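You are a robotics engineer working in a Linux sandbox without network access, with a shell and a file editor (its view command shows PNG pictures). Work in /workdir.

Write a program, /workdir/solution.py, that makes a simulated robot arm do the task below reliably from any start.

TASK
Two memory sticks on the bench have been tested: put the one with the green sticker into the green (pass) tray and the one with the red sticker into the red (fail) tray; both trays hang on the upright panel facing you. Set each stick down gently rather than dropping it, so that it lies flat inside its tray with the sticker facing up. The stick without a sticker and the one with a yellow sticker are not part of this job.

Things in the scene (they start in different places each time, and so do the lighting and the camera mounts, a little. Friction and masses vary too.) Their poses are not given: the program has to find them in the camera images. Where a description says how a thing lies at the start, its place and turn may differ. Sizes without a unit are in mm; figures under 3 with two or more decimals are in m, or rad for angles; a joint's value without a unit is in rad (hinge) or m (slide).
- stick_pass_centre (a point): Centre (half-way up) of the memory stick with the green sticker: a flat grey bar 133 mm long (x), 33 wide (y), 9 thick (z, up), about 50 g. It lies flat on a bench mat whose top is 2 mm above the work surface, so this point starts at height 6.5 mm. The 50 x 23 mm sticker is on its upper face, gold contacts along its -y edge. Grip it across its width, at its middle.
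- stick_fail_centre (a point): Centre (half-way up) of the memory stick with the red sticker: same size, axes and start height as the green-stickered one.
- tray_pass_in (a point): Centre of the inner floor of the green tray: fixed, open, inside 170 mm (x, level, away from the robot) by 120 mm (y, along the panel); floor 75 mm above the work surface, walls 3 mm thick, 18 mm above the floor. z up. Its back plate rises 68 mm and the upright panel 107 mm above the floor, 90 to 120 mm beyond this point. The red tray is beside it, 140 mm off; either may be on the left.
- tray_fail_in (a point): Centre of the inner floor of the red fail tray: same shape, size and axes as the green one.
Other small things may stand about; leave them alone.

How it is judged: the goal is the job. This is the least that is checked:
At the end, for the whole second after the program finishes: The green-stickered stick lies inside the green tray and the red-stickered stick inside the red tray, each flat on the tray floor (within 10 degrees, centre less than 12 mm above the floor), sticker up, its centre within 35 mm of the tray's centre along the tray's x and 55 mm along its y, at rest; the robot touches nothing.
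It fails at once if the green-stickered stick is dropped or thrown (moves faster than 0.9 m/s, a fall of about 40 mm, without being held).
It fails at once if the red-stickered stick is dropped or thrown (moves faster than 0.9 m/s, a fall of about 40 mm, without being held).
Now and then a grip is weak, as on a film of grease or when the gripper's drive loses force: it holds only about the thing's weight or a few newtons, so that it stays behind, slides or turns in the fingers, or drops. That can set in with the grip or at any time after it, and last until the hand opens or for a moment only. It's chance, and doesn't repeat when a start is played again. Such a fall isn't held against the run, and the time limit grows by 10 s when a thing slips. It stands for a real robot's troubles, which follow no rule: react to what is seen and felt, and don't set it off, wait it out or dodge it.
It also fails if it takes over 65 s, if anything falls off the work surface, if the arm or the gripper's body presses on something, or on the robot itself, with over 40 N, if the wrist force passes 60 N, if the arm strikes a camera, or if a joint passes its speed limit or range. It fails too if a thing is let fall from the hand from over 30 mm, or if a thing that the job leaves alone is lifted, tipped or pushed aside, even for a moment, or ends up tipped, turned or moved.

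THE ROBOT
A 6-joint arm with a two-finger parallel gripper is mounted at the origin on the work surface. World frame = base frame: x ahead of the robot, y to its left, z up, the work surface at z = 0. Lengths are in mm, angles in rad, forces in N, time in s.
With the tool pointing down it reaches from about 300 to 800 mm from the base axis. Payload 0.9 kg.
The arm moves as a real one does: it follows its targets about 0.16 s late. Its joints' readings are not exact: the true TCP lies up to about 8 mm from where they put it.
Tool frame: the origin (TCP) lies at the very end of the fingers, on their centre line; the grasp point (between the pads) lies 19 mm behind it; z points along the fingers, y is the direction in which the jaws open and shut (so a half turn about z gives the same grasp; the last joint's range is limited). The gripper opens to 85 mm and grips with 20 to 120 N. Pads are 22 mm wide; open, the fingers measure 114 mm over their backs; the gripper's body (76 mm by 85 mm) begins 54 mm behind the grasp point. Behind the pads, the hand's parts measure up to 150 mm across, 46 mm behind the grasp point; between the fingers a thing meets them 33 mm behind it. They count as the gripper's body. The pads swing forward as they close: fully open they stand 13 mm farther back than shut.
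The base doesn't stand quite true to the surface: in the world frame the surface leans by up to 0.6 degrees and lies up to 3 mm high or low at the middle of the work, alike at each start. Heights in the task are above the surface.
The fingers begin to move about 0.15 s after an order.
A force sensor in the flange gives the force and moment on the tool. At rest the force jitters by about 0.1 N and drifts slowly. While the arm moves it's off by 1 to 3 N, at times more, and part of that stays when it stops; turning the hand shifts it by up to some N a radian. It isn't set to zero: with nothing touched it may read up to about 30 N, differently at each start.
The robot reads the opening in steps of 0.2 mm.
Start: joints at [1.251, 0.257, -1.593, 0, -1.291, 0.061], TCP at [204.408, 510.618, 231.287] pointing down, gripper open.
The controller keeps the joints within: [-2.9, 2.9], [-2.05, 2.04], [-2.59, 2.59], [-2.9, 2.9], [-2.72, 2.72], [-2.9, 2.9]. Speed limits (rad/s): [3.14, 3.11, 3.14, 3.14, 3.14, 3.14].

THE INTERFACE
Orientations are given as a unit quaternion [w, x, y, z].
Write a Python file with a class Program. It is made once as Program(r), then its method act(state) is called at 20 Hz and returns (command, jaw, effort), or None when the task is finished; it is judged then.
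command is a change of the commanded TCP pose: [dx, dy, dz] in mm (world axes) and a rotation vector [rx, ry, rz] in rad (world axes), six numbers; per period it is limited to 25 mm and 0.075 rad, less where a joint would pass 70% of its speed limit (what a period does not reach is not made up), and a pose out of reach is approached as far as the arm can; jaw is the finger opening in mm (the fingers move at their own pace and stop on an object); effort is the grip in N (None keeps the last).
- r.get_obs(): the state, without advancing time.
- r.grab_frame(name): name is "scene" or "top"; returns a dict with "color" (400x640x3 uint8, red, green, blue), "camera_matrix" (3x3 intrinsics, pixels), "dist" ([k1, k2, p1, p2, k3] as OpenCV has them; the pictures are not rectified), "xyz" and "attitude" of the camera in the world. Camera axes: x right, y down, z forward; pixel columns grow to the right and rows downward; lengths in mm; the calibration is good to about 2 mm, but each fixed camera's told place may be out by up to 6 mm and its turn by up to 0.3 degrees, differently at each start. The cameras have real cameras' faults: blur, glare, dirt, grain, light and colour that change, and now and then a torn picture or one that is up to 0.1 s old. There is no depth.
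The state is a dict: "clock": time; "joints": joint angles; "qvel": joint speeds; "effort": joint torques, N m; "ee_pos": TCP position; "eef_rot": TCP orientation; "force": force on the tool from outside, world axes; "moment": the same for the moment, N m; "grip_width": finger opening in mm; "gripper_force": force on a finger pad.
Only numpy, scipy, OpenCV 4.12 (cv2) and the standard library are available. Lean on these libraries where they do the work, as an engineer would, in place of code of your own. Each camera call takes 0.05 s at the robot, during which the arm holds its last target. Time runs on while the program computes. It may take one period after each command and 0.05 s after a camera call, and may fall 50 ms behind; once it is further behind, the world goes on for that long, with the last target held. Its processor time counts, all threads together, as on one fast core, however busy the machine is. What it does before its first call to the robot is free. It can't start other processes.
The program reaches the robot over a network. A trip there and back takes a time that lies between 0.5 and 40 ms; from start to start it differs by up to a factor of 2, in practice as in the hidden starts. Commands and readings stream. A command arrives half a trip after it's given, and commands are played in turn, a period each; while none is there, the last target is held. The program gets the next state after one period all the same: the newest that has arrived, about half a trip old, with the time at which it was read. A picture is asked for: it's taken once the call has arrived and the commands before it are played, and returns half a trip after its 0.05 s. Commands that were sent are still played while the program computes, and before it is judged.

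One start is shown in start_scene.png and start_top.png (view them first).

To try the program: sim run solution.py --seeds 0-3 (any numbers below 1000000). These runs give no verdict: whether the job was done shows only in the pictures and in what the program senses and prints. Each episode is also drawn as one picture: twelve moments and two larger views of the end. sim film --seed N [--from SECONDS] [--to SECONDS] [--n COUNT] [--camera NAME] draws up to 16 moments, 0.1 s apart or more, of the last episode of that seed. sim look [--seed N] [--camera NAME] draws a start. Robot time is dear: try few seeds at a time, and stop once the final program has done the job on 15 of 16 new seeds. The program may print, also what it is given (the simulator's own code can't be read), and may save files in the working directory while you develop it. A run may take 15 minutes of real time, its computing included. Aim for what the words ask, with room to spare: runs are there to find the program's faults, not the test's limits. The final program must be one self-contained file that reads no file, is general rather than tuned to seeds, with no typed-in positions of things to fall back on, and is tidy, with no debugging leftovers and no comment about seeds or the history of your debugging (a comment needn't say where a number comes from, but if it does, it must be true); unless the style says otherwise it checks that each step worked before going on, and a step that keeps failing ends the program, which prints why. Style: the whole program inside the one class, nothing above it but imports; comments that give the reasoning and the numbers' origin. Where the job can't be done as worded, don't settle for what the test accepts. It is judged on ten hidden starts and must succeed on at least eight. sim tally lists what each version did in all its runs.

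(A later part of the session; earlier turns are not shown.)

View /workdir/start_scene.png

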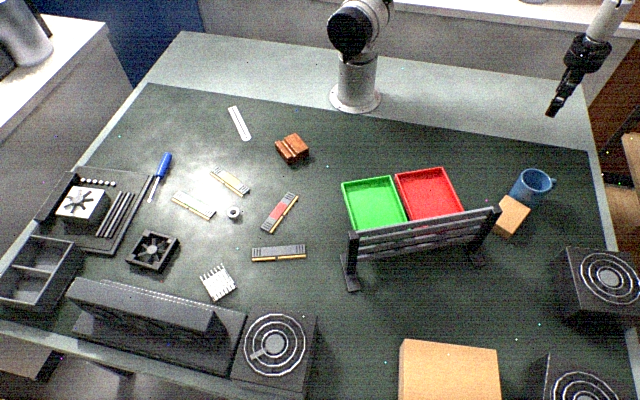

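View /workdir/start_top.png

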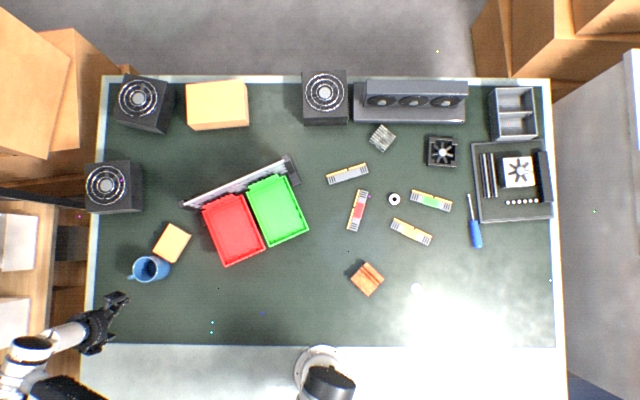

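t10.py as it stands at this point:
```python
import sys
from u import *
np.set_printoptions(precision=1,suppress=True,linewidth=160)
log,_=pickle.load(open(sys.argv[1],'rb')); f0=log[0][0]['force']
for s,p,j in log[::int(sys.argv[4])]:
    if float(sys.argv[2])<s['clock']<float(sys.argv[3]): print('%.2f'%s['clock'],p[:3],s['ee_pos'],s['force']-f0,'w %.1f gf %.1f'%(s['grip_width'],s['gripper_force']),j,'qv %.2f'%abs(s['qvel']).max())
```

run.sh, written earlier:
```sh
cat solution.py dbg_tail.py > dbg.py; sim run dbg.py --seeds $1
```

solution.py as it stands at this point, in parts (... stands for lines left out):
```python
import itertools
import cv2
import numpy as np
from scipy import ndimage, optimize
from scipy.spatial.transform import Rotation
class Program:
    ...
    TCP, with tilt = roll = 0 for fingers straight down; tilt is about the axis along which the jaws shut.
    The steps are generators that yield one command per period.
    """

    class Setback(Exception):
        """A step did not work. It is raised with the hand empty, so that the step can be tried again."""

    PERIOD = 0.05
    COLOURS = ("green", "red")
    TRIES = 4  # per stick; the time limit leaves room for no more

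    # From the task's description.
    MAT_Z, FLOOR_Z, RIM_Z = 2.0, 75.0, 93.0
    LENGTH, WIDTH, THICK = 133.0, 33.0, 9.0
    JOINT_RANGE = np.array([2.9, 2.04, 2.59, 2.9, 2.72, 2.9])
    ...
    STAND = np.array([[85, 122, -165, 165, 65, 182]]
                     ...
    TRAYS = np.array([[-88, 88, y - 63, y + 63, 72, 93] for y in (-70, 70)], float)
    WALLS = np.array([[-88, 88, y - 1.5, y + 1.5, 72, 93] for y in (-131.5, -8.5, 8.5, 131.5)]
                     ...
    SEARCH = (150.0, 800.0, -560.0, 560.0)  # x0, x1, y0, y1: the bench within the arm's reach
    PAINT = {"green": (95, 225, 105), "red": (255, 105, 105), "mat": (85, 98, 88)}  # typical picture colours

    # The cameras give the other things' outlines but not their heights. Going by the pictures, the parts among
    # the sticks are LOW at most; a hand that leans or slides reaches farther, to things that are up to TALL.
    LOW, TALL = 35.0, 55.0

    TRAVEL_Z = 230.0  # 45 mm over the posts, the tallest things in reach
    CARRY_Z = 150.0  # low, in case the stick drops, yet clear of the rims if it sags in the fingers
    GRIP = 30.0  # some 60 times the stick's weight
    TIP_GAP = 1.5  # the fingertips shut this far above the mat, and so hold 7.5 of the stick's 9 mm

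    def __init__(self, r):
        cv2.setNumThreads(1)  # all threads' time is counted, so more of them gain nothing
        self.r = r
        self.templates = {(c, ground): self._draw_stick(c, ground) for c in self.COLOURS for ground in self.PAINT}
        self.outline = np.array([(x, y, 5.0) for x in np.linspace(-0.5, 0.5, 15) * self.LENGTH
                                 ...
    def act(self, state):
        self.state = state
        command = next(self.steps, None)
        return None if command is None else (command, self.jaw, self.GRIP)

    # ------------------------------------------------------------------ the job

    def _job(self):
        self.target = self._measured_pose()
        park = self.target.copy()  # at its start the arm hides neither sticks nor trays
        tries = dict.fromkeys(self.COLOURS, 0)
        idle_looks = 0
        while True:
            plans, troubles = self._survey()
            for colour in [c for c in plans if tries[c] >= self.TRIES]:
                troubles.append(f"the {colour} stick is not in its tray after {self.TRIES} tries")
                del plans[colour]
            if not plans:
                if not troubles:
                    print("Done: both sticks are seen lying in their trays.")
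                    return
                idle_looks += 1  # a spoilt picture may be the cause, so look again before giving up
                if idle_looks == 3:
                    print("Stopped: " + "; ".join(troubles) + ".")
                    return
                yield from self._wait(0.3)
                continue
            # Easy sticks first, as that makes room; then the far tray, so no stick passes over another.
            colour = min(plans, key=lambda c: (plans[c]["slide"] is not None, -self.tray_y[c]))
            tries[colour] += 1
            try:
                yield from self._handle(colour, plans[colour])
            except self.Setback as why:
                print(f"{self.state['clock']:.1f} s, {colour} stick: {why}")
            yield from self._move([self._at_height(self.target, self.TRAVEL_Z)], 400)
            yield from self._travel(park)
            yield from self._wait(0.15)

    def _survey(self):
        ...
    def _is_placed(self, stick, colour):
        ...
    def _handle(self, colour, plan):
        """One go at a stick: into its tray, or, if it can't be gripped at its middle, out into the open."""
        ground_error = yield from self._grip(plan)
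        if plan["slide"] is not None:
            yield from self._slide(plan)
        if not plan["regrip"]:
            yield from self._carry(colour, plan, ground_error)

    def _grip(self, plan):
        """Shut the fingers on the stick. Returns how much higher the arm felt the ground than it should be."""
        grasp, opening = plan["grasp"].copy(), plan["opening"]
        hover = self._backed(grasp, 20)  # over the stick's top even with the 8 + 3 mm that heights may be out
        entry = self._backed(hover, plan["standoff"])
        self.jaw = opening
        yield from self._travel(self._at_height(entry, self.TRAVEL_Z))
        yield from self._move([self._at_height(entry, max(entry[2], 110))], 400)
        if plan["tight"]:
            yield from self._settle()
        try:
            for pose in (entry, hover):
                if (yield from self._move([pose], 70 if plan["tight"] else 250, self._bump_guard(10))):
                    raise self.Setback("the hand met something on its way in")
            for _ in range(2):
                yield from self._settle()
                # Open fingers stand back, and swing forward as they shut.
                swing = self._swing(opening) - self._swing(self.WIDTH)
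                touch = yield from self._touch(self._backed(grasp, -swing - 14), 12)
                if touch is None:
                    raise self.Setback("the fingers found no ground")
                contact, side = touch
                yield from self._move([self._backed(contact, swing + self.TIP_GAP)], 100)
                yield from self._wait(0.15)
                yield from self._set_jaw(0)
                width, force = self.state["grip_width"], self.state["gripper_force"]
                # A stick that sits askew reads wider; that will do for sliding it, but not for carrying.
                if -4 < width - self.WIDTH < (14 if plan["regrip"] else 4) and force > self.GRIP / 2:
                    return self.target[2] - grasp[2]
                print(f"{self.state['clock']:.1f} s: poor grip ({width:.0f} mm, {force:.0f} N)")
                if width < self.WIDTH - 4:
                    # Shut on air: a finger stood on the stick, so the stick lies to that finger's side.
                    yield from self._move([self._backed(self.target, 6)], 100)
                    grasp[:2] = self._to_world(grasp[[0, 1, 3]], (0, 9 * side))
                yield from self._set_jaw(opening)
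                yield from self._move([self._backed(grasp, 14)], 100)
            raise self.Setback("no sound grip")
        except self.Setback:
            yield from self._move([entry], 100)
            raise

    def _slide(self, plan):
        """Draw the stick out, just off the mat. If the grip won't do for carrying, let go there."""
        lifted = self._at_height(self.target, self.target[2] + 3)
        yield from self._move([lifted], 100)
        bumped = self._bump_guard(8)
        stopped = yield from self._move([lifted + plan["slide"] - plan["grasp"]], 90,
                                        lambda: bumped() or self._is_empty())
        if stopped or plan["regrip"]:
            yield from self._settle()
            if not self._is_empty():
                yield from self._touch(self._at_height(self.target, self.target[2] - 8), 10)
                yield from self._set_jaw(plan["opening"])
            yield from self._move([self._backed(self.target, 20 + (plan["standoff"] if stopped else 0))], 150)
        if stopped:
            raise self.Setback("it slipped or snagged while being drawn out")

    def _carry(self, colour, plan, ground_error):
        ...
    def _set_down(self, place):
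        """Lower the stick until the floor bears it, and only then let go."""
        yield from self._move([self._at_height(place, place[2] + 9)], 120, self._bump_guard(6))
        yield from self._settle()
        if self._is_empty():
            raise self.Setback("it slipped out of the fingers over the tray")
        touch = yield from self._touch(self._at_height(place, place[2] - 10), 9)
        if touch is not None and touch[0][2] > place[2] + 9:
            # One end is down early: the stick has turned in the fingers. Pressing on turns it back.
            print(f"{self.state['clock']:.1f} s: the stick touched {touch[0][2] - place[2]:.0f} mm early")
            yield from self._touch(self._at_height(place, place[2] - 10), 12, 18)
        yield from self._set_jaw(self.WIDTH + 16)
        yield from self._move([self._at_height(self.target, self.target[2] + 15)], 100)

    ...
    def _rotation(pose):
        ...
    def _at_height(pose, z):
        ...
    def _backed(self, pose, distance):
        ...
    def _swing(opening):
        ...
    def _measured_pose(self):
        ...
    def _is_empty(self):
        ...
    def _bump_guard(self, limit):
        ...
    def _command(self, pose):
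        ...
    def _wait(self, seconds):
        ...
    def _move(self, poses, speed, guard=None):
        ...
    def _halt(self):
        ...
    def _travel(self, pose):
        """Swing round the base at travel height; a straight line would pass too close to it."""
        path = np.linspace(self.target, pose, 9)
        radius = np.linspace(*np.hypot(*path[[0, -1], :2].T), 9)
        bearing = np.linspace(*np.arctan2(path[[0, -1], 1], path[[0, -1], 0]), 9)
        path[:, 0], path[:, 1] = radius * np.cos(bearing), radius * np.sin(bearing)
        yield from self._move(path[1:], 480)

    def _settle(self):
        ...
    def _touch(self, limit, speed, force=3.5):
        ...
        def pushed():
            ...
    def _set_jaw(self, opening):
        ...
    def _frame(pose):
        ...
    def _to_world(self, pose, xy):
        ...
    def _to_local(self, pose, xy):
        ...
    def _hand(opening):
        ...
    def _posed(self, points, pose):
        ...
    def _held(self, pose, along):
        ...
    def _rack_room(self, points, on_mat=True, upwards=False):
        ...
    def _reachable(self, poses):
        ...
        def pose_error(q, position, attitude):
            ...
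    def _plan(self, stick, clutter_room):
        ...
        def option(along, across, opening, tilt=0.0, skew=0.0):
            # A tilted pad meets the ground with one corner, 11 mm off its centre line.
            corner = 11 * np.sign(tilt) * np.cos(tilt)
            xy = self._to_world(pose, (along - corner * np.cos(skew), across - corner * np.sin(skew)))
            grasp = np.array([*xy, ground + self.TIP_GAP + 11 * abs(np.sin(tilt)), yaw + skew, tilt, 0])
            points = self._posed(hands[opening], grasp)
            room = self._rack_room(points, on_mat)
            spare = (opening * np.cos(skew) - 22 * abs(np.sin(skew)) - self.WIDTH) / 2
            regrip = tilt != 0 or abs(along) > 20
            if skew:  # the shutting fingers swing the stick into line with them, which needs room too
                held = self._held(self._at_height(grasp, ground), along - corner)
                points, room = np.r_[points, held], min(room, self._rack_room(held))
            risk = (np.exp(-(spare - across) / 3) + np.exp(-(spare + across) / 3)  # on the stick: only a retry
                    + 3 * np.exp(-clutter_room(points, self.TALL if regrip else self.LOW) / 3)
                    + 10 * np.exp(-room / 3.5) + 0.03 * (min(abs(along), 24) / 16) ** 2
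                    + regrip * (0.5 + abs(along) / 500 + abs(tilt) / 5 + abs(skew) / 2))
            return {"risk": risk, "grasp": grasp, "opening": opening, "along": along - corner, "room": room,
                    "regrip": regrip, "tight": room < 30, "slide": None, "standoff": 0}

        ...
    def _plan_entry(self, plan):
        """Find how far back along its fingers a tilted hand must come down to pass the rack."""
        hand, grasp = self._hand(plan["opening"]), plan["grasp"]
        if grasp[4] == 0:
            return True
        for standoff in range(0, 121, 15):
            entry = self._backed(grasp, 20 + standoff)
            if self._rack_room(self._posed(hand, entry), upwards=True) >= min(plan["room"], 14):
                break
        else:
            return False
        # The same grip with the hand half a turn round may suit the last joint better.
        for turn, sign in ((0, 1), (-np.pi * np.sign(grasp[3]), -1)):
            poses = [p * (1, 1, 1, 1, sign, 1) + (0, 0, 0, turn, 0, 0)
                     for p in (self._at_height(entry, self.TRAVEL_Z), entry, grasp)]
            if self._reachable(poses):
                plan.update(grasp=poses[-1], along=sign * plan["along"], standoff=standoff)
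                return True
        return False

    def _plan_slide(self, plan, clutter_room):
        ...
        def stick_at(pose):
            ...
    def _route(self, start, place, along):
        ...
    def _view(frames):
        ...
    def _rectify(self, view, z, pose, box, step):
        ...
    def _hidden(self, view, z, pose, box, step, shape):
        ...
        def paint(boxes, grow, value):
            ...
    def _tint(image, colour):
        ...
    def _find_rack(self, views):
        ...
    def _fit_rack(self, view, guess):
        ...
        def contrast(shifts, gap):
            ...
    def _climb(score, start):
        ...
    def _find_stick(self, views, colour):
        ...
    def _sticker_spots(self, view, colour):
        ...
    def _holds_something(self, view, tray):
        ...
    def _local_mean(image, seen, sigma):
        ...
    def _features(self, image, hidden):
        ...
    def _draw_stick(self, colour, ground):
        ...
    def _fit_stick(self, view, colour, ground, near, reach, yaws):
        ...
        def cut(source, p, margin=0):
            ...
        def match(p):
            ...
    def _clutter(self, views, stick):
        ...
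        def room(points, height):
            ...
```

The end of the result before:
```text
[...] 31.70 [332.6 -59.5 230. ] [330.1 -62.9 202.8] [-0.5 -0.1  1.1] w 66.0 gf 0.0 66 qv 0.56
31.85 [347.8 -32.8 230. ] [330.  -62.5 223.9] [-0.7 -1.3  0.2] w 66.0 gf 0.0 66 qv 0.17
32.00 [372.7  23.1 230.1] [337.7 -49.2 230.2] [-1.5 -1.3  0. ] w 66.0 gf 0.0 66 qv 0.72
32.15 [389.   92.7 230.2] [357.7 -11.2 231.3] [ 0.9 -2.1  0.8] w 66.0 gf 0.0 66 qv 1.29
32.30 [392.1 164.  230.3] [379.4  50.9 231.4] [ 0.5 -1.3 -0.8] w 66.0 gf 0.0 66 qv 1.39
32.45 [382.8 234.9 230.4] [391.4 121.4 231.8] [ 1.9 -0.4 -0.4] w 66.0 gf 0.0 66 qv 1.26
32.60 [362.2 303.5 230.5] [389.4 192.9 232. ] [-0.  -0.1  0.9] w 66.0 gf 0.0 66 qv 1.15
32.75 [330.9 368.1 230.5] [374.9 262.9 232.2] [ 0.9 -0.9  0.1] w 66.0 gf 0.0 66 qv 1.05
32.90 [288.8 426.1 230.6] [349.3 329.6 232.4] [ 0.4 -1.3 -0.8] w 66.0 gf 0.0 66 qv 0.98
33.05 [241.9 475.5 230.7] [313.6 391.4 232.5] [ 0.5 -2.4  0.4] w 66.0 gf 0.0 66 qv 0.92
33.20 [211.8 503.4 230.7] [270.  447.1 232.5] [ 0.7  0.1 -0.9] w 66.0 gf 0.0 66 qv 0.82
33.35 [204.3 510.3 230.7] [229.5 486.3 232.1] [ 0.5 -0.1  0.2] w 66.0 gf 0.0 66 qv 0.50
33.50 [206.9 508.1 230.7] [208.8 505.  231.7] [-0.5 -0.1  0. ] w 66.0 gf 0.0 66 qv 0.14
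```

```bash
cd /workdir; python3 - <<'E'
s=open('solution.py').read()
def rep(a,b):
    global s
    assert s.count(a)==1,(a,s.count(a)); s=s.replace(a,b)
a=s.index('    def _grip(self, plan):'); b=s.index('    def _slide(self, plan):')
s=s[:a]+'''    def _grip(self, plan):
        """Shut the fingers on the stick. Returns how much higher the arm felt the ground than it should be."""
        grasp, opening = plan["grasp"].copy(), plan["opening"]
        swing = self._swing(opening) - self._swing(self.WIDTH)  # open fingers stand this much farther back
        entry = self._backed(grasp, self.HOVER + plan["standoff"])
        self.jaw = opening
        yield from self._travel(self._at_height(entry, self.TRAVEL_Z))
        yield from self._move([self._at_height(entry, max(entry[2], self.RIM_Z + 17))], 400)
        try:
            yield from self._approach(entry, self._backed(grasp, self.HOVER), plan["room"])
            for _ in range(2):
                yield from self._settle()
                touch = yield from self._touch(self._backed(grasp, -swing - 16), 9)
                if touch is None:
                    raise self.Setback("the fingers found no ground")
                contact, side = touch
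                yield from self._move([self._backed(contact, swing + self.TIP_GAP)], 100)
                yield from self._wait(0.15)
                yield from self._set_jaw(0)
                width, force = self.state["grip_width"], self.state["gripper_force"]
                # A stick that sits askew reads wider; that will do for sliding it, but not for carrying.
                if -4 < width - self.WIDTH < (14 if plan["regrip"] else 4) and force > self.GRIP / 3:
                    return self.target[2] - grasp[2]
                print(f"{self.state['clock']:.1f} s: poor grip ({width:.0f} mm, {force:.0f} N)")
                yield from self._set_jaw(opening)
                if width < self.WIDTH - 4:
                    # Shut on air: a finger had stood on the stick, so the stick lies to that finger's side.
                    grasp[:2] = self._to_world(grasp[[0, 1, 3]], (0, 8 * side))
                yield from self._move([self._backed(self.target, 4), self._backed(grasp, self.HOVER)], 100)
            raise self.Setback("no sound grip")
        except self.Setback:
            yield from self._move([entry], 100)
            raise

    def _approach(self, entry, hover, room):
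        """Come down past the rack: the less room, the slower, so that a touch is felt while it is light."""
        if room < 30:
            yield from self._settle()
        speed = 250 if room >= 30 else 70
        legs = [([entry, hover], speed)]
        if room < 12:  # the hand's wide part, 42 mm over the fingertips, reaches the rim at about this height
            legs = [([self._at_height(entry, max(entry[2], self.RIM_Z - 35))], speed), ([entry, hover], 20)]
        for poses, speed in legs:
            if (yield from self._move(poses, speed, self._bump_guard(8))):
                raise self.Setback("the hand met something on its way in")

'''+s[b:]
rep('''    GRIP = 30.0  # some 60 times the stick's weight
''','''    GRIP = 25.0  # some 50 times the stick's weight
    HOVER = 14.0  # feeling for the ground starts here: open fingertips are then about 10 mm over the stick
''')
rep('"regrip": regrip, "tight": room < 30, ','"regrip": regrip, ')
rep("entry = self._backed(grasp, 20 + standoff)","entry = self._backed(grasp, self.HOVER + standoff)")
rep('>= min(plan["room"], 14):','>= 15:')
rep("self._touch(self._at_height(self.target, self.target[2] - 8), 10)","self._touch(self._at_height(self.target, self.target[2] - 10), 8)")
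rep('''        touch = yield from self._touch(self._at_height(place, place[2] - 10), 9)
        if touch is not None and touch[0][2] > place[2] + 9:
''','''        touch = yield from self._touch(self._at_height(place, place[2] - 15), 8)
        if touch is None:
            raise self.Abort("no tray floor was felt under the stick, so it is not let go")
        if touch[0][2] > place[2] + 7:
''')
rep("self._touch(self._at_height(place, place[2] - 10), 12, 18)","self._touch(self._at_height(place, place[2] - 15), 12, 12)")
rep('''    PERIOD = 0.05
''','''    class Abort(Exception):
        """The job can't go on."""

    PERIOD = 0.05
''')
rep('''        command = next(self.steps, None)
''','''        try:
            command = next(self.steps, None)
        except self.Abort as why:
            print(f"Stopped: {why}.")
            return None
''')
rep('''                    print("Stopped: " + "; ".join(troubles) + ".")
                    return
''','''                    raise self.Abort("; ".join(troubles))
''')
rep("yield from self._move(path[1:], 480)","yield from self._move(path[1:], 490)  # the controller's cap is 500 mm/s")
open('solution.py','w').write(s)
E
sh run.sh 100-107 | cut -c1-210
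```

```text
seed 100: ran (47.97 s, 3.53 s of it while the program computed)
  peaks (forces smoothed over 0.04 s; joint_speed as a share of its limit): {'wrist_N': 16.67, 'joint_speed': 0.41}
  printed:
     see green [ 425.61 -266.05    2.58]
     see red [ 582.16 -170.21    4.55]
    0.0 red {'risk': 0.01, 'grasp': array([ 582.16, -170.21,    3.5 ,    1.41,    0.  ,    0.  ]), 'opening': 66.0, 'along': 0.0, 'room': 159.38, 'regrip': 0.0, 'slide': None, 'standoff': 0.0}
      7.3 touch (array([ 582.29, -169.85,   -1.08]), 1)
      13.4 touch (array([475.9 , 232.24,  78.7 ]), -1)
     see green [ 425.51 -266.09    2.58]
     see red in red [-0.7  -2.73] 0.0
    16.2 green {'risk': 0.01, 'grasp': array([ 425.51, -266.09,    3.5 ,   -0.56,    0.  ,    0.  ]), 'opening': 66.0, 'along': 0.0, 'room': 210.14, 'regrip': 0.0, 'slide': None, 'standoff': 0.0}
      23.7 touch (array([ 425.59, -265.84,   -0.23]), -1)
    25.5 s, green stick: it slipped out of the fingers
     see green [ 424.43 -264.8     2.45]
     see red in red [-0.62 -2.85] 0.01
    28.4 green {'risk': 0.01, 'grasp': array([ 424.43, -264.8 ,    3.5 ,   -0.69,    0.  ,    0.  ]), 'opening': 66.0, 'along': 0.0, 'room': 211.98, 'regrip': 0.0, 'slide': None, 'standoff': 0.0}
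      35.8 touch (array([ 424.54, -264.58,   -0.23]), -1)
      41.9 touch (array([524.92, 101.1 ,  78.96]), -1)
     see green in green [-0.75 -1.2 ] 0.0
     see red in red [-0.65 -2.81] 0.01
    Done: both sticks are seen lying in their trays.
    logs/r405.438.pkl
seed 101: ran (36.09 s, 2.22 s of it while the program computed)
  peaks (forces smoothed over 0.04 s; joint_speed as a share of its limit): {'wrist_N': 16.74, 'joint_speed': 0.38}
  printed:
     see green [ 437.08 -197.16    1.85]
     see red [ 619.55 -244.87    0.96]
    0.0 red {'risk': 0.01, 'grasp': array([ 619.55, -244.87,    3.5 ,    0.96,    0.  ,    0.  ]), 'opening': 66.0, 'along': 0.0, 'room': 233.0, 'regrip': 0.0, 'slide': None, 'standoff': 0.0}
      7.3 touch (array([ 619.75, -244.51,   -0.71]), -1)
      13.9 touch (array([491.02, 268.94,  78.67]), 1)
     see green [ 437.13 -197.15    1.85]
     see red in red [-1.62 -1.85] -0.01
    16.6 green {'risk': 0.01, 'grasp': array([ 437.13, -197.15,    3.5 ,   -1.3 ,    0.  ,    0.  ]), 'opening': 66.0, 'along': 0.0, 'room': 208.22, 'regrip': 0.0, 'slide': None, 'standoff': 0.0}
      24.3 touch (array([ 437.23, -196.9 ,   -0.77]), -1)
      30.4 touch (array([522.4 , 132.49,  78.71]), 1)
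     see green in green [3.75 1.23] -0.0
     see red in red [-1.58 -1.9 ] -0.0
    Done: both sticks are seen lying in their trays.
    logs/r393.108.pkl
seed 102: ran (50.91 s, 4.1 s of it while the program computed)
  peaks (forces smoothed over 0.04 s; joint_speed as a share of its limit): {'wrist_N': 19.93, 'joint_speed': 0.35}
  printed:
     see green [500.25 -56.94   0.69]
     see red [ 547.07 -253.39    3.94]
    0.0 red {'risk': 0.04, 'grasp': array([ 543.64, -261.22,    3.5 ,    0.8 ,    0.  ,    0.  ]), 'opening': 66.0, 'along': -8.0, 'room': 173.77, 'regrip': 0.0, 'slide': None, 'standoff': 0.0}
      7.6 touch (array([ 543.82, -260.92,   -0.58]), -1)
      14.0 touch (array([517.22, 189.34,  78.59]), -1)
     see green [500.25 -56.94   0.69]
     see red in red [-2.48  1.83] 0.0
    16.8 green {'risk': 0.69, 'grasp': array([463.12, -87.37,   3.5 ,   0.69,  -0.  ,   0.  ]), 'opening': 60.0, 'along': -48.0, 'room': 25.64, 'regrip': 1.0, 'slide': array([ 438.12, -130.67,    3.5 ,    0.69,
      25.5 touch (array([463.29, -87.13,   0.23]), -1)
      28.4 touch (array([ 438.69, -130.32,    5.91]), 1)
     see green [475.93 -98.65   0.66]
     see red in red [-2.53  1.86] 0.0
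    32.0 green {'risk': 0.01, 'grasp': array([475.93, -98.65,   3.5 ,   0.66,   0.  ,   0.  ]), 'opening': 66.0, 'along': 0.0, 'room': 33.16, 'regrip': 0.0, 'slide': None, 'standoff': 0.0}
      39.4 touch (array([476.1 , -98.41,  -1.22]), -1)
      44.7 touch (array([561.16,  56.15,  78.63]), 1)
     see green in green [0.21 1.3 ] -0.0
     see red in red [-2.53  1.8 ] 0.0
    Done: both sticks are seen lying in their trays.
    logs/r388.316.pkl
seed 103: ran (37.43 s, 3.49 s of it while the program computed)
  peaks (forces smoothed over 0.04 s; joint_speed as a share of its limit): {'wrist_N': 14.68, 'joint_speed': 0.3}
  printed:
     see green [ 411.66 -297.66    4.89]
     see red [ 524.59 -106.93    5.07]
    0.0 green {'risk': 0.01, 'grasp': array([ 411.66, -297.66,    3.5 ,   -1.4 ,    0.  ,    0.  ]), 'opening': 66.0, 'along': 0.0, 'room': 253.09, 'regrip': 0.0, 'slide': None, 'standoff': 0.0}
      8.0 touch (array([ 411.77, -297.38,   -0.02]), -1)
      14.6 touch (array([428.34, 215.9 ,  79.11]), 1)
     see green in green [ 4.34 -2.21] -0.0
     see red [ 524.57 -106.9     5.07]
    17.3 red {'risk': 0.01, 'grasp': array([ 524.57, -106.9 ,    3.5 ,   -1.21,    0.  ,    0.  ]), 'opening': 66.0, 'along': 0.0, 'room': 81.75, 'regrip': 0.0, 'slide': None, 'standoff': 0.0}
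      25.1 touch (array([ 524.7 , -106.66,   -1.2 ]), -1)
      31.2 touch (array([483.4 ,  87.25,  78.63]), -1)
     see green in green [ 4.32 -2.28] -0.0
     see red in red [4.76 2.02] -0.01
    Done: both sticks are seen lying in their trays.
    logs/r398.839.pkl
seed 104: ran (35.69 s, 2.49 s of it while the program computed)
  peaks (forces smoothed over 0.04 s; joint_speed as a share of its limit): {'wrist_N': 12.54, 'joint_speed': 0.34}
  printed:
     see green [ 559.45 -303.48    1.34]
     see red [660.53 -50.04   5.37]
    0.0 green {'risk': 0.01, 'grasp': array([ 559.45, -303.48,    3.5 ,    1.34,    0.  ,    0.  ]), 'opening': 66.0, 'along': 0.0, 'room': 346.31, 'regrip': 0.0, 'slide': None, 'standoff': 0.0}
      7.4 touch (array([ 559.64, -303.14,   -0.36]), 1)
      14.3 touch (array([466.64, 308.15,  78.96]), -1)
     see green in green [-5.53 -0.7 ] -0.0
     see red [660.53 -50.04   5.37]
    17.1 red {'risk': 0.01, 'grasp': array([660.53, -50.04,   3.5 ,  -0.91,   0.  ,   0.  ]), 'opening': 66.0, 'along': 0.0, 'room': 107.63, 'regrip': 0.0, 'slide': None, 'standoff': 0.0}
      24.5 touch (array([660.7 , -49.77,  -1.3 ]), -1)
      29.9 touch (array([498.18, 171.7 ,  83.42]), -1)
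     see green in green [-5.51 -0.79] -0.0
     see red in red [3.66 0.94] -0.0
    Done: both sticks are seen lying in their trays.
    logs/r411.770.pkl
seed 105: ran (37.05 s, 2.95 s of it while the program computed)
  peaks (forces smoothed over 0.04 s; joint_speed as a share of its limit): {'wrist_N': 12.43, 'joint_speed': 0.35}
  printed:
     see green [636.37 -77.67   1.86]
     see red [ 462.53 -322.24    2.88]
    0.0 red {'risk': 0.01, 'grasp': array([ 462.53, -322.24,    3.5 ,   -0.26,    0.  ,    0.  ]), 'opening': 66.0, 'along': 0.0, 'room': 294.05, 'regrip': 0.0, 'slide': None, 'standoff': 0.0}
      7.5 touch (array([ 462.7 , -321.95,    0.13]), -1)
      14.2 touch (array([428.06, 259.16,  79.34]), 1)
     see green [636.41 -77.63   1.86]
     see red in red [3.74 2.45] 0.01
    16.9 green {'risk': 0.01, 'grasp': array([636.41, -77.63,   3.5 ,  -1.28,   0.  ,   0.  ]), 'opening': 66.0, 'along': 0.0, 'room': 104.57, 'regrip': 0.0, 'slide': None, 'standoff': 0.0}
      24.7 touch (array([636.53, -77.34,  -1.31]), -1)
      31.1 touch (array([473.82, 126.84,  78.49]), 1)
     see green in green [3.59 3.72] 0.01
     see red in red [3.71 2.37] 0.01
    Done: both sticks are seen lying in their trays.
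    logs/r383.308.pkl
seed 106: ran (38.04 s, 3.03 s of it while the program computed)
  peaks (forces smoothed over 0.04 s; joint_speed as a share of its limit): {'wrist_N': 16.05, 'joint_speed': 0.35}
  printed:
     see green [ 454.93 -346.48    1.38]
     see red [ 360.57 -327.47    4.4 ]
    0.0 green {'risk': 0.01, 'grasp': array([ 454.93, -346.48,    3.5 ,    1.38,    0.  ,    0.  ]), 'opening': 66.0, 'along': 0.0, 'room': 416.18, 'regrip': 0.0, 'slide': None, 'standoff': 0.0}
      7.6 touch (array([ 455.06, -346.17,    0.08]), 1)
      14.7 touch (array([552.13, 323.96,  79.07]), -1)
     see green in green [-2.27 -4.34] -0.01
     see red [ 360.55 -327.52    4.4 ]
    17.5 red {'risk': 0.01, 'grasp': array([ 360.55, -327.52,    3.5 ,    1.26,    0.  ,    0.  ]), 'opening': 66.0, 'along': 0.0, 'room': 423.35, 'regrip': 0.0, 'slide': None, 'standoff': 0.0}
      25.2 touch (array([ 360.7 , -327.24,    0.11]), 1)
      32.0 touch (array([595.31, 190.75,  78.73]), -1)
     see green in green [-2.14 -4.5 ] -0.01
     see red in red [-1.52 -2.25] 0.01
    Done: both sticks are seen lying in their trays.
    logs/r386.146.pkl
seed 107: ran (36.43 s, 2.95 s of it while the program computed)
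  peaks (forces smoothed over 0.04 s; joint_speed as a share of its limit): {'wrist_N': 15.31, 'joint_speed': 0.38}
  printed:
     see green [ 418.63 -281.88    1.46]
     see red [ 522.9  -125.55    0.71]
    0.0 red {'risk': 0.01, 'grasp': array([ 522.9 , -125.55,    3.5 ,    0.71,    0.  ,    0.  ]), 'opening': 66.0, 'along': 0.0, 'room': 208.85, 'regrip': 0.0, 'slide': None, 'standoff': 0.0}
      7.2 touch (array([ 523.08, -125.29,   -1.16]), -1)
      13.6 touch (array([481.96, 367.68,  79.18]), 1)
     see green [ 418.66 -281.96    1.46]
     see red in red [ 1.83 -8.13] -0.0
    16.2 green {'risk': 0.01, 'grasp': array([ 418.66, -281.96,    3.5 ,    1.46,    0.  ,    0.  ]), 'opening': 66.0, 'along': 0.0, 'room': 391.98, 'regrip': 0.0, 'slide': None, 'standoff': 0.0}
      23.9 touch (array([ 418.76, -281.66,   -0.28]), 1)
      30.6 touch (array([534.42, 237.84,  78.87]), 1)
     see green in green [-0.33 -6.38] -0.0
     see red in red [ 1.69 -8.18] -0.0
    Done: both sticks are seen lying in their trays.
    logs/r382.400.pkl
seed 100 drawn, picture: /workdir/pics/film_72_100.png
seed 101 drawn, picture: /workdir/pics/film_72_101.png
seed 102 drawn, picture: /workdir/pics/film_72_102.png
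seed 103 drawn, picture: /workdir/pics/film_72_103.png
seed 104 drawn, picture: /workdir/pics/film_72_104.png
seed 105 drawn, picture: /workdir/pics/film_72_105.png
seed 106 drawn, picture: /workdir/pics/film_72_106.png
seed 107 drawn, picture: /workdir/pics/film_72_107.png
8 run
```

```bash
cd /workdir; python3 t10.py logs/r405.438.pkl 23.6 26.2 1; echo; python3 t10.py logs/r411.770.pkl 24.4 31 2; sim film --seed 104 --from 25 --to 31 --n 12 --camera scene; sim tally | tail -2
```

```text
23.62 [ 425.6 -265.8   -0.2] [ 425.6 -265.8   -0.2] [-3.9  5.4 12.8] w 66.0 gf 6.0 66 qv 0.00
23.68 [ 425.6 -265.8    1. ] [ 425.6 -265.9   -0.3] [-3.8  5.4 14.8] w 66.0 gf 6.9 66 qv 0.00
23.73 [ 425.6 -265.8    3.4] [ 425.6 -265.9   -0.3] [-4.6  6.  17.1] w 66.0 gf 8.2 66 qv 0.00
23.77 [ 425.6 -265.8    5.9] [ 425.6 -265.9   -0.3] [-4.1  6.2 17.6] w 66.0 gf 8.2 66 qv 0.00
23.82 [ 425.6 -265.8    7.1] [ 425.6 -265.9   -0.3] [-4.5  6.2 17. ] w 66.0 gf 8.1 66 qv 0.00
23.88 [ 425.6 -265.8    7.1] [ 425.6 -265.9   -0.2] [-2.3  5.4  8.3] w 66.0 gf 3.9 66 qv 0.01
23.93 [ 425.6 -265.8    7.1] [ 425.3 -265.8    0.3] [-2.5  3.2  0.3] w 66.0 gf 0.0 66 qv 0.07
23.98 [ 425.6 -265.8    7.1] [ 424.6 -265.4    1.4] [-2.9  3.1 -0.1] w 66.0 gf 0.0 66 qv 0.08
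24.02 [ 425.6 -265.8    7.1] [ 424.4 -265.3    2.9] [-2.8  2.7 -0. ] w 66.0 gf 0.0 0 qv 0.06
24.07 [ 425.6 -265.8    7.1] [ 424.5 -265.3    4.2] [-3.1  2.4 -0.2] w 66.0 gf 0.0 0 qv 0.04
24.12 [ 425.6 -265.8    7.1] [ 424.5 -265.3    5.1] [-2.6  2.8  0.1] w 66.0 gf 0.0 0 qv 0.03
24.18 [ 425.6 -265.8    7.1] [ 424.6 -265.4    5.7] [-3.5  3.  -0.2] w 66.0 gf 0.0 0 qv 0.02
24.23 [ 425.6 -265.8    7.1] [ 424.6 -265.4    6.1] [-3.5  2.8 -0.4] w 64.6 gf 0.0 0 qv 0.01
24.27 [ 425.6 -265.8    7.1] [ 424.6 -265.3    6.4] [-3.5  2.6 -0.2] w 57.8 gf 0.0 0 qv 0.01
24.32 [ 425.6 -265.8    7.1] [ 424.6 -265.4    6.5] [-3.8  2.8 -0.1] w 50.4 gf 0.0 0 qv 0.01
24.38 [ 425.6 -265.8    7.1] [ 424.6 -265.4    6.7] [-3.6  2.5 -0.1] w 42.9 gf 0.0 0 qv 0.00
24.43 [ 425.6 -265.8    7.1] [ 424.6 -265.4    6.8] [-3.6  2.3 -0.4] w 35.3 gf 0.0 0 qv 0.00
24.48 [ 425.6 -265.8    7.1] [ 424.7 -265.4    7. ] [-3.3  2.4 -1.2] w 32.2 gf 26.0 0 qv 0.01
24.52 [ 425.6 -265.8    8.8] [ 424.7 -265.4    7.1] [-3.3  2.2 -0.8] w 32.2 gf 26.0 0 qv 0.00
24.57 [ 425.6 -265.8   12.2] [ 424.7 -265.4    7.1] [-3.5  2.2 -1. ] w 32.2 gf 26.0 0 qv 0.00
24.62 [ 425.6 -265.8   17.3] [ 424.7 -265.4    7.1] [-3.3  2.4 -1. ] w 32.2 gf 26.0 0 qv 0.00
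24.68 [ 425.6 -265.8   24.1] [ 424.5 -265.3    7.3] [-3.1  2.9 -0.9] w 32.2 gf 26.0 0 qv 0.04
24.73 [ 425.6 -265.8   32.6] [ 424.2 -265.2    8.5] [-2.4  2.7 -1. ] w 32.8 gf 9.1 0 qv 0.09
24.77 [ 425.6 -265.8   42.8] [ 424.2 -265.2   11.1] [-2.8  2.5 -1.5] w 32.8 gf 9.1 0 qv 0.15
24.82 [ 425.6 -265.8   54.7] [ 424.4 -265.2   15.3] [-2.7  2.8 -1.6] w 32.8 gf 8.1 0 qv 0.21
24.88 [ 425.6 -265.8   66.6] [ 424.5 -265.3   21.3] [-2.1  2.8 -1.4] w 32.8 gf 7.9 0 qv 0.28
24.93 [ 425.6 -265.8   78.6] [ 424.8 -265.4   29. ] [-2.8  3.2 -0.9] w 32.8 gf 7.9 0 qv 0.35
24.98 [ 425.6 -265.8   90.5] [ 425.  -265.6   38.2] [-2.4  3.  -1.8] w 32.8 gf 7.7 0 qv 0.42
25.02 [ 425.6 -265.8  102.4] [ 425.2 -265.7   48.7] [-2.6  3.3 -0.2] w 32.8 gf 7.5 0 qv 0.46
25.07 [ 425.6 -265.8  114.3] [ 425.4 -265.8   60. ] [-3.5  2.8 -0.9] w 32.8 gf 7.1 0 qv 0.48
25.12 [ 425.6 -265.8  124.5] [ 425.6 -265.9   71.7] [-2.9  3.3 -1. ] w 32.8 gf 6.2 0 qv 0.50
25.18 [ 425.6 -265.8  133. ] [ 425.8 -266.    83.6] [-3.2  2.5 -0.1] w 32.6 gf 2.2 0 qv 0.51
25.23 [ 425.6 -265.8  139.8] [ 425.9 -266.1   95.5] [-2.9  2.4  0. ] w 25.5 gf 0.0 0 qv 0.50
25.27 [ 425.6 -265.8  144.9] [ 426.  -266.2  107.1] [-2.7  2.8  0. ] w 17.5 gf 0.0 0 qv 0.47
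25.32 [ 425.6 -265.8  148.3] [ 426.2 -266.2  117.9] [-2.8  2.6  0.1] w 9.4 gf 0.0 0 qv 0.42
25.38 [ 425.9 -266.1  137.8] [ 426.3 -266.3  127.4] [-3.3  2.6 -0.3] w 1.5 gf 0.0 0 qv 0.36
25.43 [ 426.3 -266.3  127.4] [ 426.3 -266.3  135.3] [-4.   2.4  1. ] w 0.0 gf 0.0 0 qv 0.30
25.48 [ 426.3 -266.3  129.8] [ 426.4 -266.4  141.3] [-3.5  3.   0.7] w 0.0 gf 0.0 0 qv 0.17
25.52 [ 426.3 -266.3  134.7] [ 426.9 -266.6  143.5] [-2.3  2.3  1.8] w 0.0 gf 0.0 0 qv 0.01
25.57 [ 426.3 -266.3  142. ] [ 427.4 -266.9  142.4] [-3.1  2.8  1.3] w 0.0 gf 0.0 0 qv 0.15
25.62 [ 426.3 -266.3  151.8] [ 428.2 -267.3  139.5] [-2.8  3.   0.2] w 0.0 gf 0.0 0 qv 0.09
25.68 [ 426.3 -266.3  164. ] [ 427.6 -267.   137.2] [-3.6  2.8 -0.6] w 0.0 gf 0.0 0 qv 0.04
25.73 [ 426.3 -266.3  178.7] [ 427.1 -266.7  137.1] [-1.8  2.3  0.5] w 0.0 gf 0.0 0 qv 0.13
25.77 [ 426.3 -266.3  193.3] [ 424.8 -265.5  138.7] [-3.2  2.4 -2.7] w 0.0 gf 0.0 0 qv 0.32
25.82 [ 426.3 -266.3  205.6] [ 423.7 -264.9  144.9] [-4.2  3.1 -1.5] w 0.0 gf 0.0 0 qv 0.40
25.88 [ 426.3 -266.3  215.3] [ 423.9 -265.   154.9] [-2.7  3.1 -1.1] w 0.0 gf 0.0 0 qv 0.49
25.93 [ 426.3 -266.3  222.7] [ 424.5 -265.3  167.4] [-2.8  2.9 -0.4] w 0.0 gf 0.0 0 qv 0.54
25.98 [ 426.3 -266.3  227.6] [ 425.1 -265.7  180.8] [-2.4  3.2 -0.3] w 0.0 gf 0.0 0 qv 0.53
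26.02 [ 426.3 -266.3  230. ] [ 425.6 -265.9  193.5] [-2.7  2.1  0.8] w 0.0 gf 0.0 0 qv 0.48
26.07 [ 427.9 -263.3  230. ] [ 425.9 -266.1  204.5] [-2.6  2.6  0.8] w 0.0 gf 0.0 0 qv 0.40
26.12 [ 431.3 -257.2  230. ] [ 426.  -266.2  213.3] [-3.2  1.9  0.7] w 0.0 gf 0.0 0 qv 0.32
26.18 [ 436.3 -248.1  230. ] [ 426.1 -266.2  219.8] [-3.3  2.9  1.3] w 0.0 gf 0.0 0 qv 0.23

24.49 [660.7 -49.8  -0.1] [660.7 -49.8  -1.3] [-3.4  1.   9.5] w 66.0 gf 4.2 66 qv 0.00
24.59 [660.7 -49.8   4.8] [660.7 -49.8  -1.3] [-3.6  0.8  8.9] w 66.0 gf 4.2 66 qv 0.00
24.69 [660.7 -49.8   6. ] [660.7 -49.8  -1.3] [-2.6  0.7  8.9] w 66.0 gf 4.0 66 qv 0.01
24.79 [660.7 -49.8   6. ] [659.7 -49.8  -0.7] [-1.7 -1.   0.2] w 66.0 gf 0.0 66 qv 0.08
24.89 [660.7 -49.8   6. ] [659.2 -49.8   1.7] [-2.7 -0.8 -0.1] w 66.0 gf 0.0 0 qv 0.04
24.99 [660.7 -49.8   6. ] [659.4 -49.8   3.6] [-2.3 -0.3 -0.2] w 66.0 gf 0.0 0 qv 0.02
25.09 [660.7 -49.8   6. ] [659.5 -49.8   4.7] [-2.4 -0.8 -0.3] w 57.8 gf 0.0 0 qv 0.01
25.19 [660.7 -49.8   6. ] [659.6 -49.8   5.1] [-2.4 -0.8 -0.4] w 42.9 gf 0.0 0 qv 0.00
25.29 [660.7 -49.8   6. ] [659.9 -49.8   5.7] [-2.9 -0.5 -1.3] w 32.2 gf 27.2 0 qv 0.01
25.39 [660.7 -49.8  11.2] [660.2 -49.8   6. ] [-3.  -0.3 -0.7] w 32.2 gf 27.2 0 qv 0.00
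25.49 [660.7 -49.8  23.2] [660.3 -49.8   6.4] [-2.4  0.1 -1.2] w 32.2 gf 27.2 0 qv 0.04
25.59 [660.7 -49.8  42. ] [660.  -49.8  10.2] [-1.9 -1.  -1.3] w 32.2 gf 27.2 0 qv 0.12
25.69 [660.7 -49.8  66. ] [660.1 -49.8  20.3] [-2.4 -0.2 -1.5] w 32.2 gf 27.2 0 qv 0.22
25.79 [660.7 -49.8  90. ] [660.5 -49.8  37.5] [-3.2 -0.1 -1.7] w 32.2 gf 27.2 0 qv 0.33
25.89 [660.7 -49.8 114. ] [661.  -49.8  59.8] [-2.2 -0.5 -0.9] w 32.2 gf 27.2 0 qv 0.39
25.99 [660.7 -49.8 132.9] [661.3 -49.8  83.7] [-2.3 -1.2 -0.5] w 32.2 gf 27.2 0 qv 0.41
26.09 [660.7 -49.8 144.9] [661.5 -49.8 107.4] [-2.2 -0.9  0.3] w 32.2 gf 27.2 0 qv 0.39
26.19 [660.7 -49.8 150. ] [661.8 -49.9 127.8] [-1.9 -1.4 -0.2] w 32.2 gf 27.2 0 qv 0.31
26.29 [656.7 -48.2 150. ] [661.7 -49.9 141.9] [-2.5 -0.8 -0.6] w 32.2 gf 27.2 0 qv 0.19
26.39 [647.4 -44.5 150. ] [661.1 -49.9 148.4] [-1.7 -0.8 -0.5] w 32.2 gf 27.2 0 qv 0.09
26.49 [632.8 -38.7 150. ] [659.1 -49.8 151.2] [-1.8 -1.2 -0.1] w 32.2 gf 27.2 0 qv 0.31
26.59 [614.2 -31.4 150. ] [649.9 -47.3 151. ] [-1.3 -1.4  0.2] w 32.2 gf 27.2 0 qv 0.57
26.69 [595.6 -24.  150. ] [637.1 -42.3 151. ] [-1.9 -1.1 -0.5] w 32.2 gf 27.2 0 qv 0.83
26.79 [576.9 -16.6 150. ] [620.5 -35.5 151.4] [-1.1 -1.  -0. ] w 32.2 gf 27.2 0 qv 0.96
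26.89 [558.3  -9.3 150. ] [602.6 -28.2 152. ] [-1.3 -0.   0.4] w 32.2 gf 27.2 0 qv 0.99
26.99 [539.7  -1.9 150. ] [584.2 -20.8 152.2] [-1.4 -1.2 -0.9] w 32.2 gf 27.2 0 qv 1.00
27.09 [524.8  11.4 150. ] [565.6 -13.4 152.3] [-1.7 -0.7 -0.9] w 32.2 gf 27.2 0 qv 1.00
27.19 [519.9  40.5 150. ] [547.1  -5.9 152.3] [-1.3 -1.5 -0.6] w 32.2 gf 27.2 0 qv 0.90
27.29 [515.   69.6 150. ] [532.3   6.8 153. ] [-3.2 -1.6  0.3] w 32.2 gf 27.2 0 qv 0.39
27.39 [510.1  98.6 150. ] [524.4  30.  153.3] [-1.2 -2.6  0.2] w 32.2 gf 27.2 0 qv 0.52
27.49 [505.2 127.7 150. ] [518.8  57.9 152.9] [-1.  -0.3  0.9] w 32.2 gf 27.1 0 qv 0.56
27.59 [501.3 150.6 150. ] [513.8  86.9 152.7] [-1.8 -0.8  0.5] w 32.2 gf 27.1 0 qv 0.57
27.69 [498.8 165.1 150. ] [508.1 115.3 152.6] [-0.1 -0.5  0.1] w 32.2 gf 27.1 0 qv 0.53
27.79 [497.8 171.3 150. ] [502.9 139.6 153. ] [-0.1 -0.7 -1.2] w 32.2 gf 27.1 0 qv 0.41
27.89 [497.8 171.3 147.6] [500.1 157.1 153.4] [-1.  -0.8 -0.9] w 32.8 gf 8.4 0 qv 0.25
27.99 [497.8 171.3 142. ] [498.6 166.4 152.5] [-1.  -0.3 -0. ] w 31.7 gf 27.9 0 qv 0.10
28.09 [497.8 171.3 133.1] [498.1 169.4 150. ] [-0.8 -1.7  0.3] w 31.7 gf 26.6 0 qv 0.08
28.19 [497.8 171.3 121.8] [500.2 170.9 146.2] [-1.1 -0.7  0.4] w 31.7 gf 26.6 0 qv 0.15
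28.29 [497.8 171.3 110.6] [500.2 171.2 138. ] [-0.8 -1.4 -0. ] w 31.7 gf 26.6 0 qv 0.20
28.39 [497.8 171.3 100.1] [499.2 171.1 126.6] [-1.  -0.7 -0.1] w 31.7 gf 26.6 0 qv 0.23
28.49 [497.8 171.3  92.9] [498.6 171.1 114.9] [-0.7 -0.1  0.1] w 31.7 gf 26.6 0 qv 0.23
28.59 [497.8 171.3  88.8] [498.2 171.2 104.2] [-0.9 -1.1 -0.8] w 31.7 gf 26.6 0 qv 0.20
28.69 [497.8 171.3  88. ] [497.9 171.3  96. ] [-1.4 -0.9 -0.3] w 31.7 gf 26.6 0 qv 0.14
28.79 [497.8 171.3  88. ] [497.8 171.4  91.1] [-1.  -1.3 -0.8] w 31.7 gf 26.6 0 qv 0.07
28.89 [497.8 171.3  88. ] [497.9 171.5  89.3] [-1.1 -1.1 -0.2] w 31.7 gf 26.6 0 qv 0.02
28.99 [497.8 171.3  87.6] [498.1 171.6  89. ] [-0.8 -1.4  0.2] w 31.7 gf 26.6 0 qv 0.01
29.09 [497.8 171.3  86.9] [498.1 171.7  88.9] [-1.1 -1.3 -0.2] w 31.7 gf 26.6 0 qv 0.00
29.19 [497.8 171.3  86.1] [498.2 171.7  88.7] [-1.  -1.  -0.1] w 31.7 gf 26.6 0 qv 0.01
29.29 [497.8 171.3  85.3] [498.1 171.6  87.8] [-0.5 -0.7 -0.2] w 31.7 gf 26.6 0 qv 0.02
29.39 [497.8 171.3  84.5] [498.  171.6  86.9] [-0.7 -0.7 -0.2] w 31.7 gf 26.6 0 qv 0.01
29.49 [497.8 171.3  83.7] [498.  171.6  86.1] [-0.5 -0.2  0.5] w 31.7 gf 26.7 0 qv 0.02
29.59 [497.8 171.3  82.9] [498.  171.6  85.4] [-1.  -1.   0.8] w 31.7 gf 26.8 0 qv 0.02
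29.69 [497.8 171.3  82.1] [498.1 171.7  84.7] [-1.  -0.7  1.2] w 31.7 gf 26.8 0 qv 0.02
29.79 [497.8 171.3  81.3] [498.1 171.7  83.9] [-1.4 -1.4  1.5] w 31.7 gf 26.9 0 qv 0.02
29.89 [498.2 171.7  83.4] [498.2 171.7  83.4] [-2.8 -1.1  9.8] w 31.7 gf 27.7 0 qv 0.00
29.99 [498.2 171.7  83.4] [498.3 171.8  83.4] [-3.3 -1.8 13. ] w 31.7 gf 28.0 49.0 qv 0.00
30.09 [498.2 171.7  83.4] [498.3 171.7  83.4] [-3.2 -2.  13. ] w 31.7 gf 28.0 49.0 qv 0.00
30.19 [498.2 171.7  83.4] [498.1 171.8  83.2] [-1.3 -1.7 -0.3] w 40.0 gf 0.0 49.0 qv 0.01
30.29 [498.2 171.7  83.4] [498.1 171.9  83.2] [-1.  -1.1  0.2] w 48.9 gf 0.0 49.0 qv 0.00
30.39 [498.2 171.7  85.7] [498.1 171.9  83.2] [-0.8 -1.2  0.6] w 48.9 gf 0.0 49.0 qv 0.00
30.49 [498.2 171.7  90.9] [497.8 171.8  83.2] [-0.7 -0.9  0.1] w 48.9 gf 0.0 49.0 qv 0.03
30.59 [498.2 171.7  96.2] [496.5 171.2  83.2] [-0.4 -0.9 -0.1] w 48.9 gf 0.0 49.0 qv 0.07
30.69 [498.2 171.7  98.4] [496.1 171.1  86.3] [-1.5 -1.2 -0.4] w 48.9 gf 0.0 49.0 qv 0.10
30.79 [498.2 171.7 106.5] [497.3 171.6  92.6] [-0.9 -1.7  0.3] w 48.9 gf 0.0 49.0 qv 0.08
30.89 [498.2 171.7 125.3] [497.8 171.8  97.5] [-0.9 -0.9 -0.5] w 48.9 gf 0.0 49.0 qv 0.10
30.99 [498.2 171.7 154.8] [497.4 171.6 104.7] [-0.6 -2.4 -0.9] w 48.9 gf 0.0 49.0 qv 0.25
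picture: /workdir/pics/part_0_104.png
version 7, dbg.py: 8 runs, on seeds 100-107; peak wrist force 20 N, highest fall 30 mm, largest shift of a thing to be left alone 0 mm
The program as it stands hasn't run.
```

View /workdir/pics/part_0_104.png

```bash
cd /workdir; sim film --seed 100 --from 24.5 --to 26.0 --n 16 --camera scene
```

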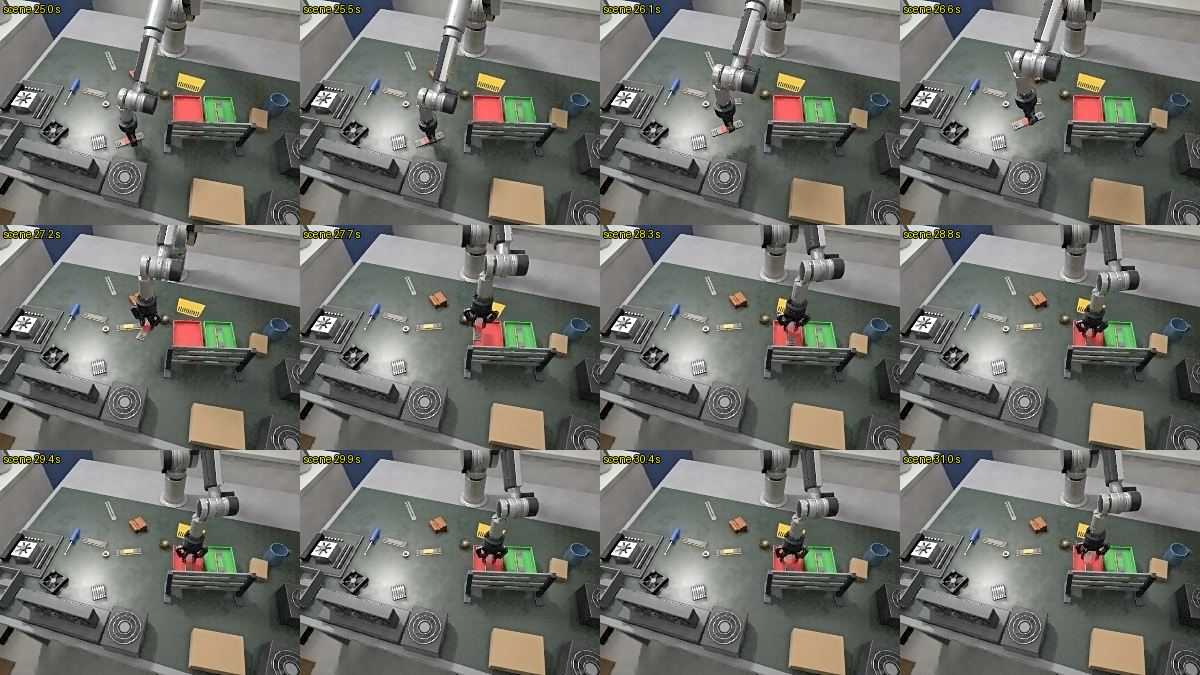

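```text
picture: /workdir/pics/part_1_100.png
```

View /workdir/pics/part_1_100.png

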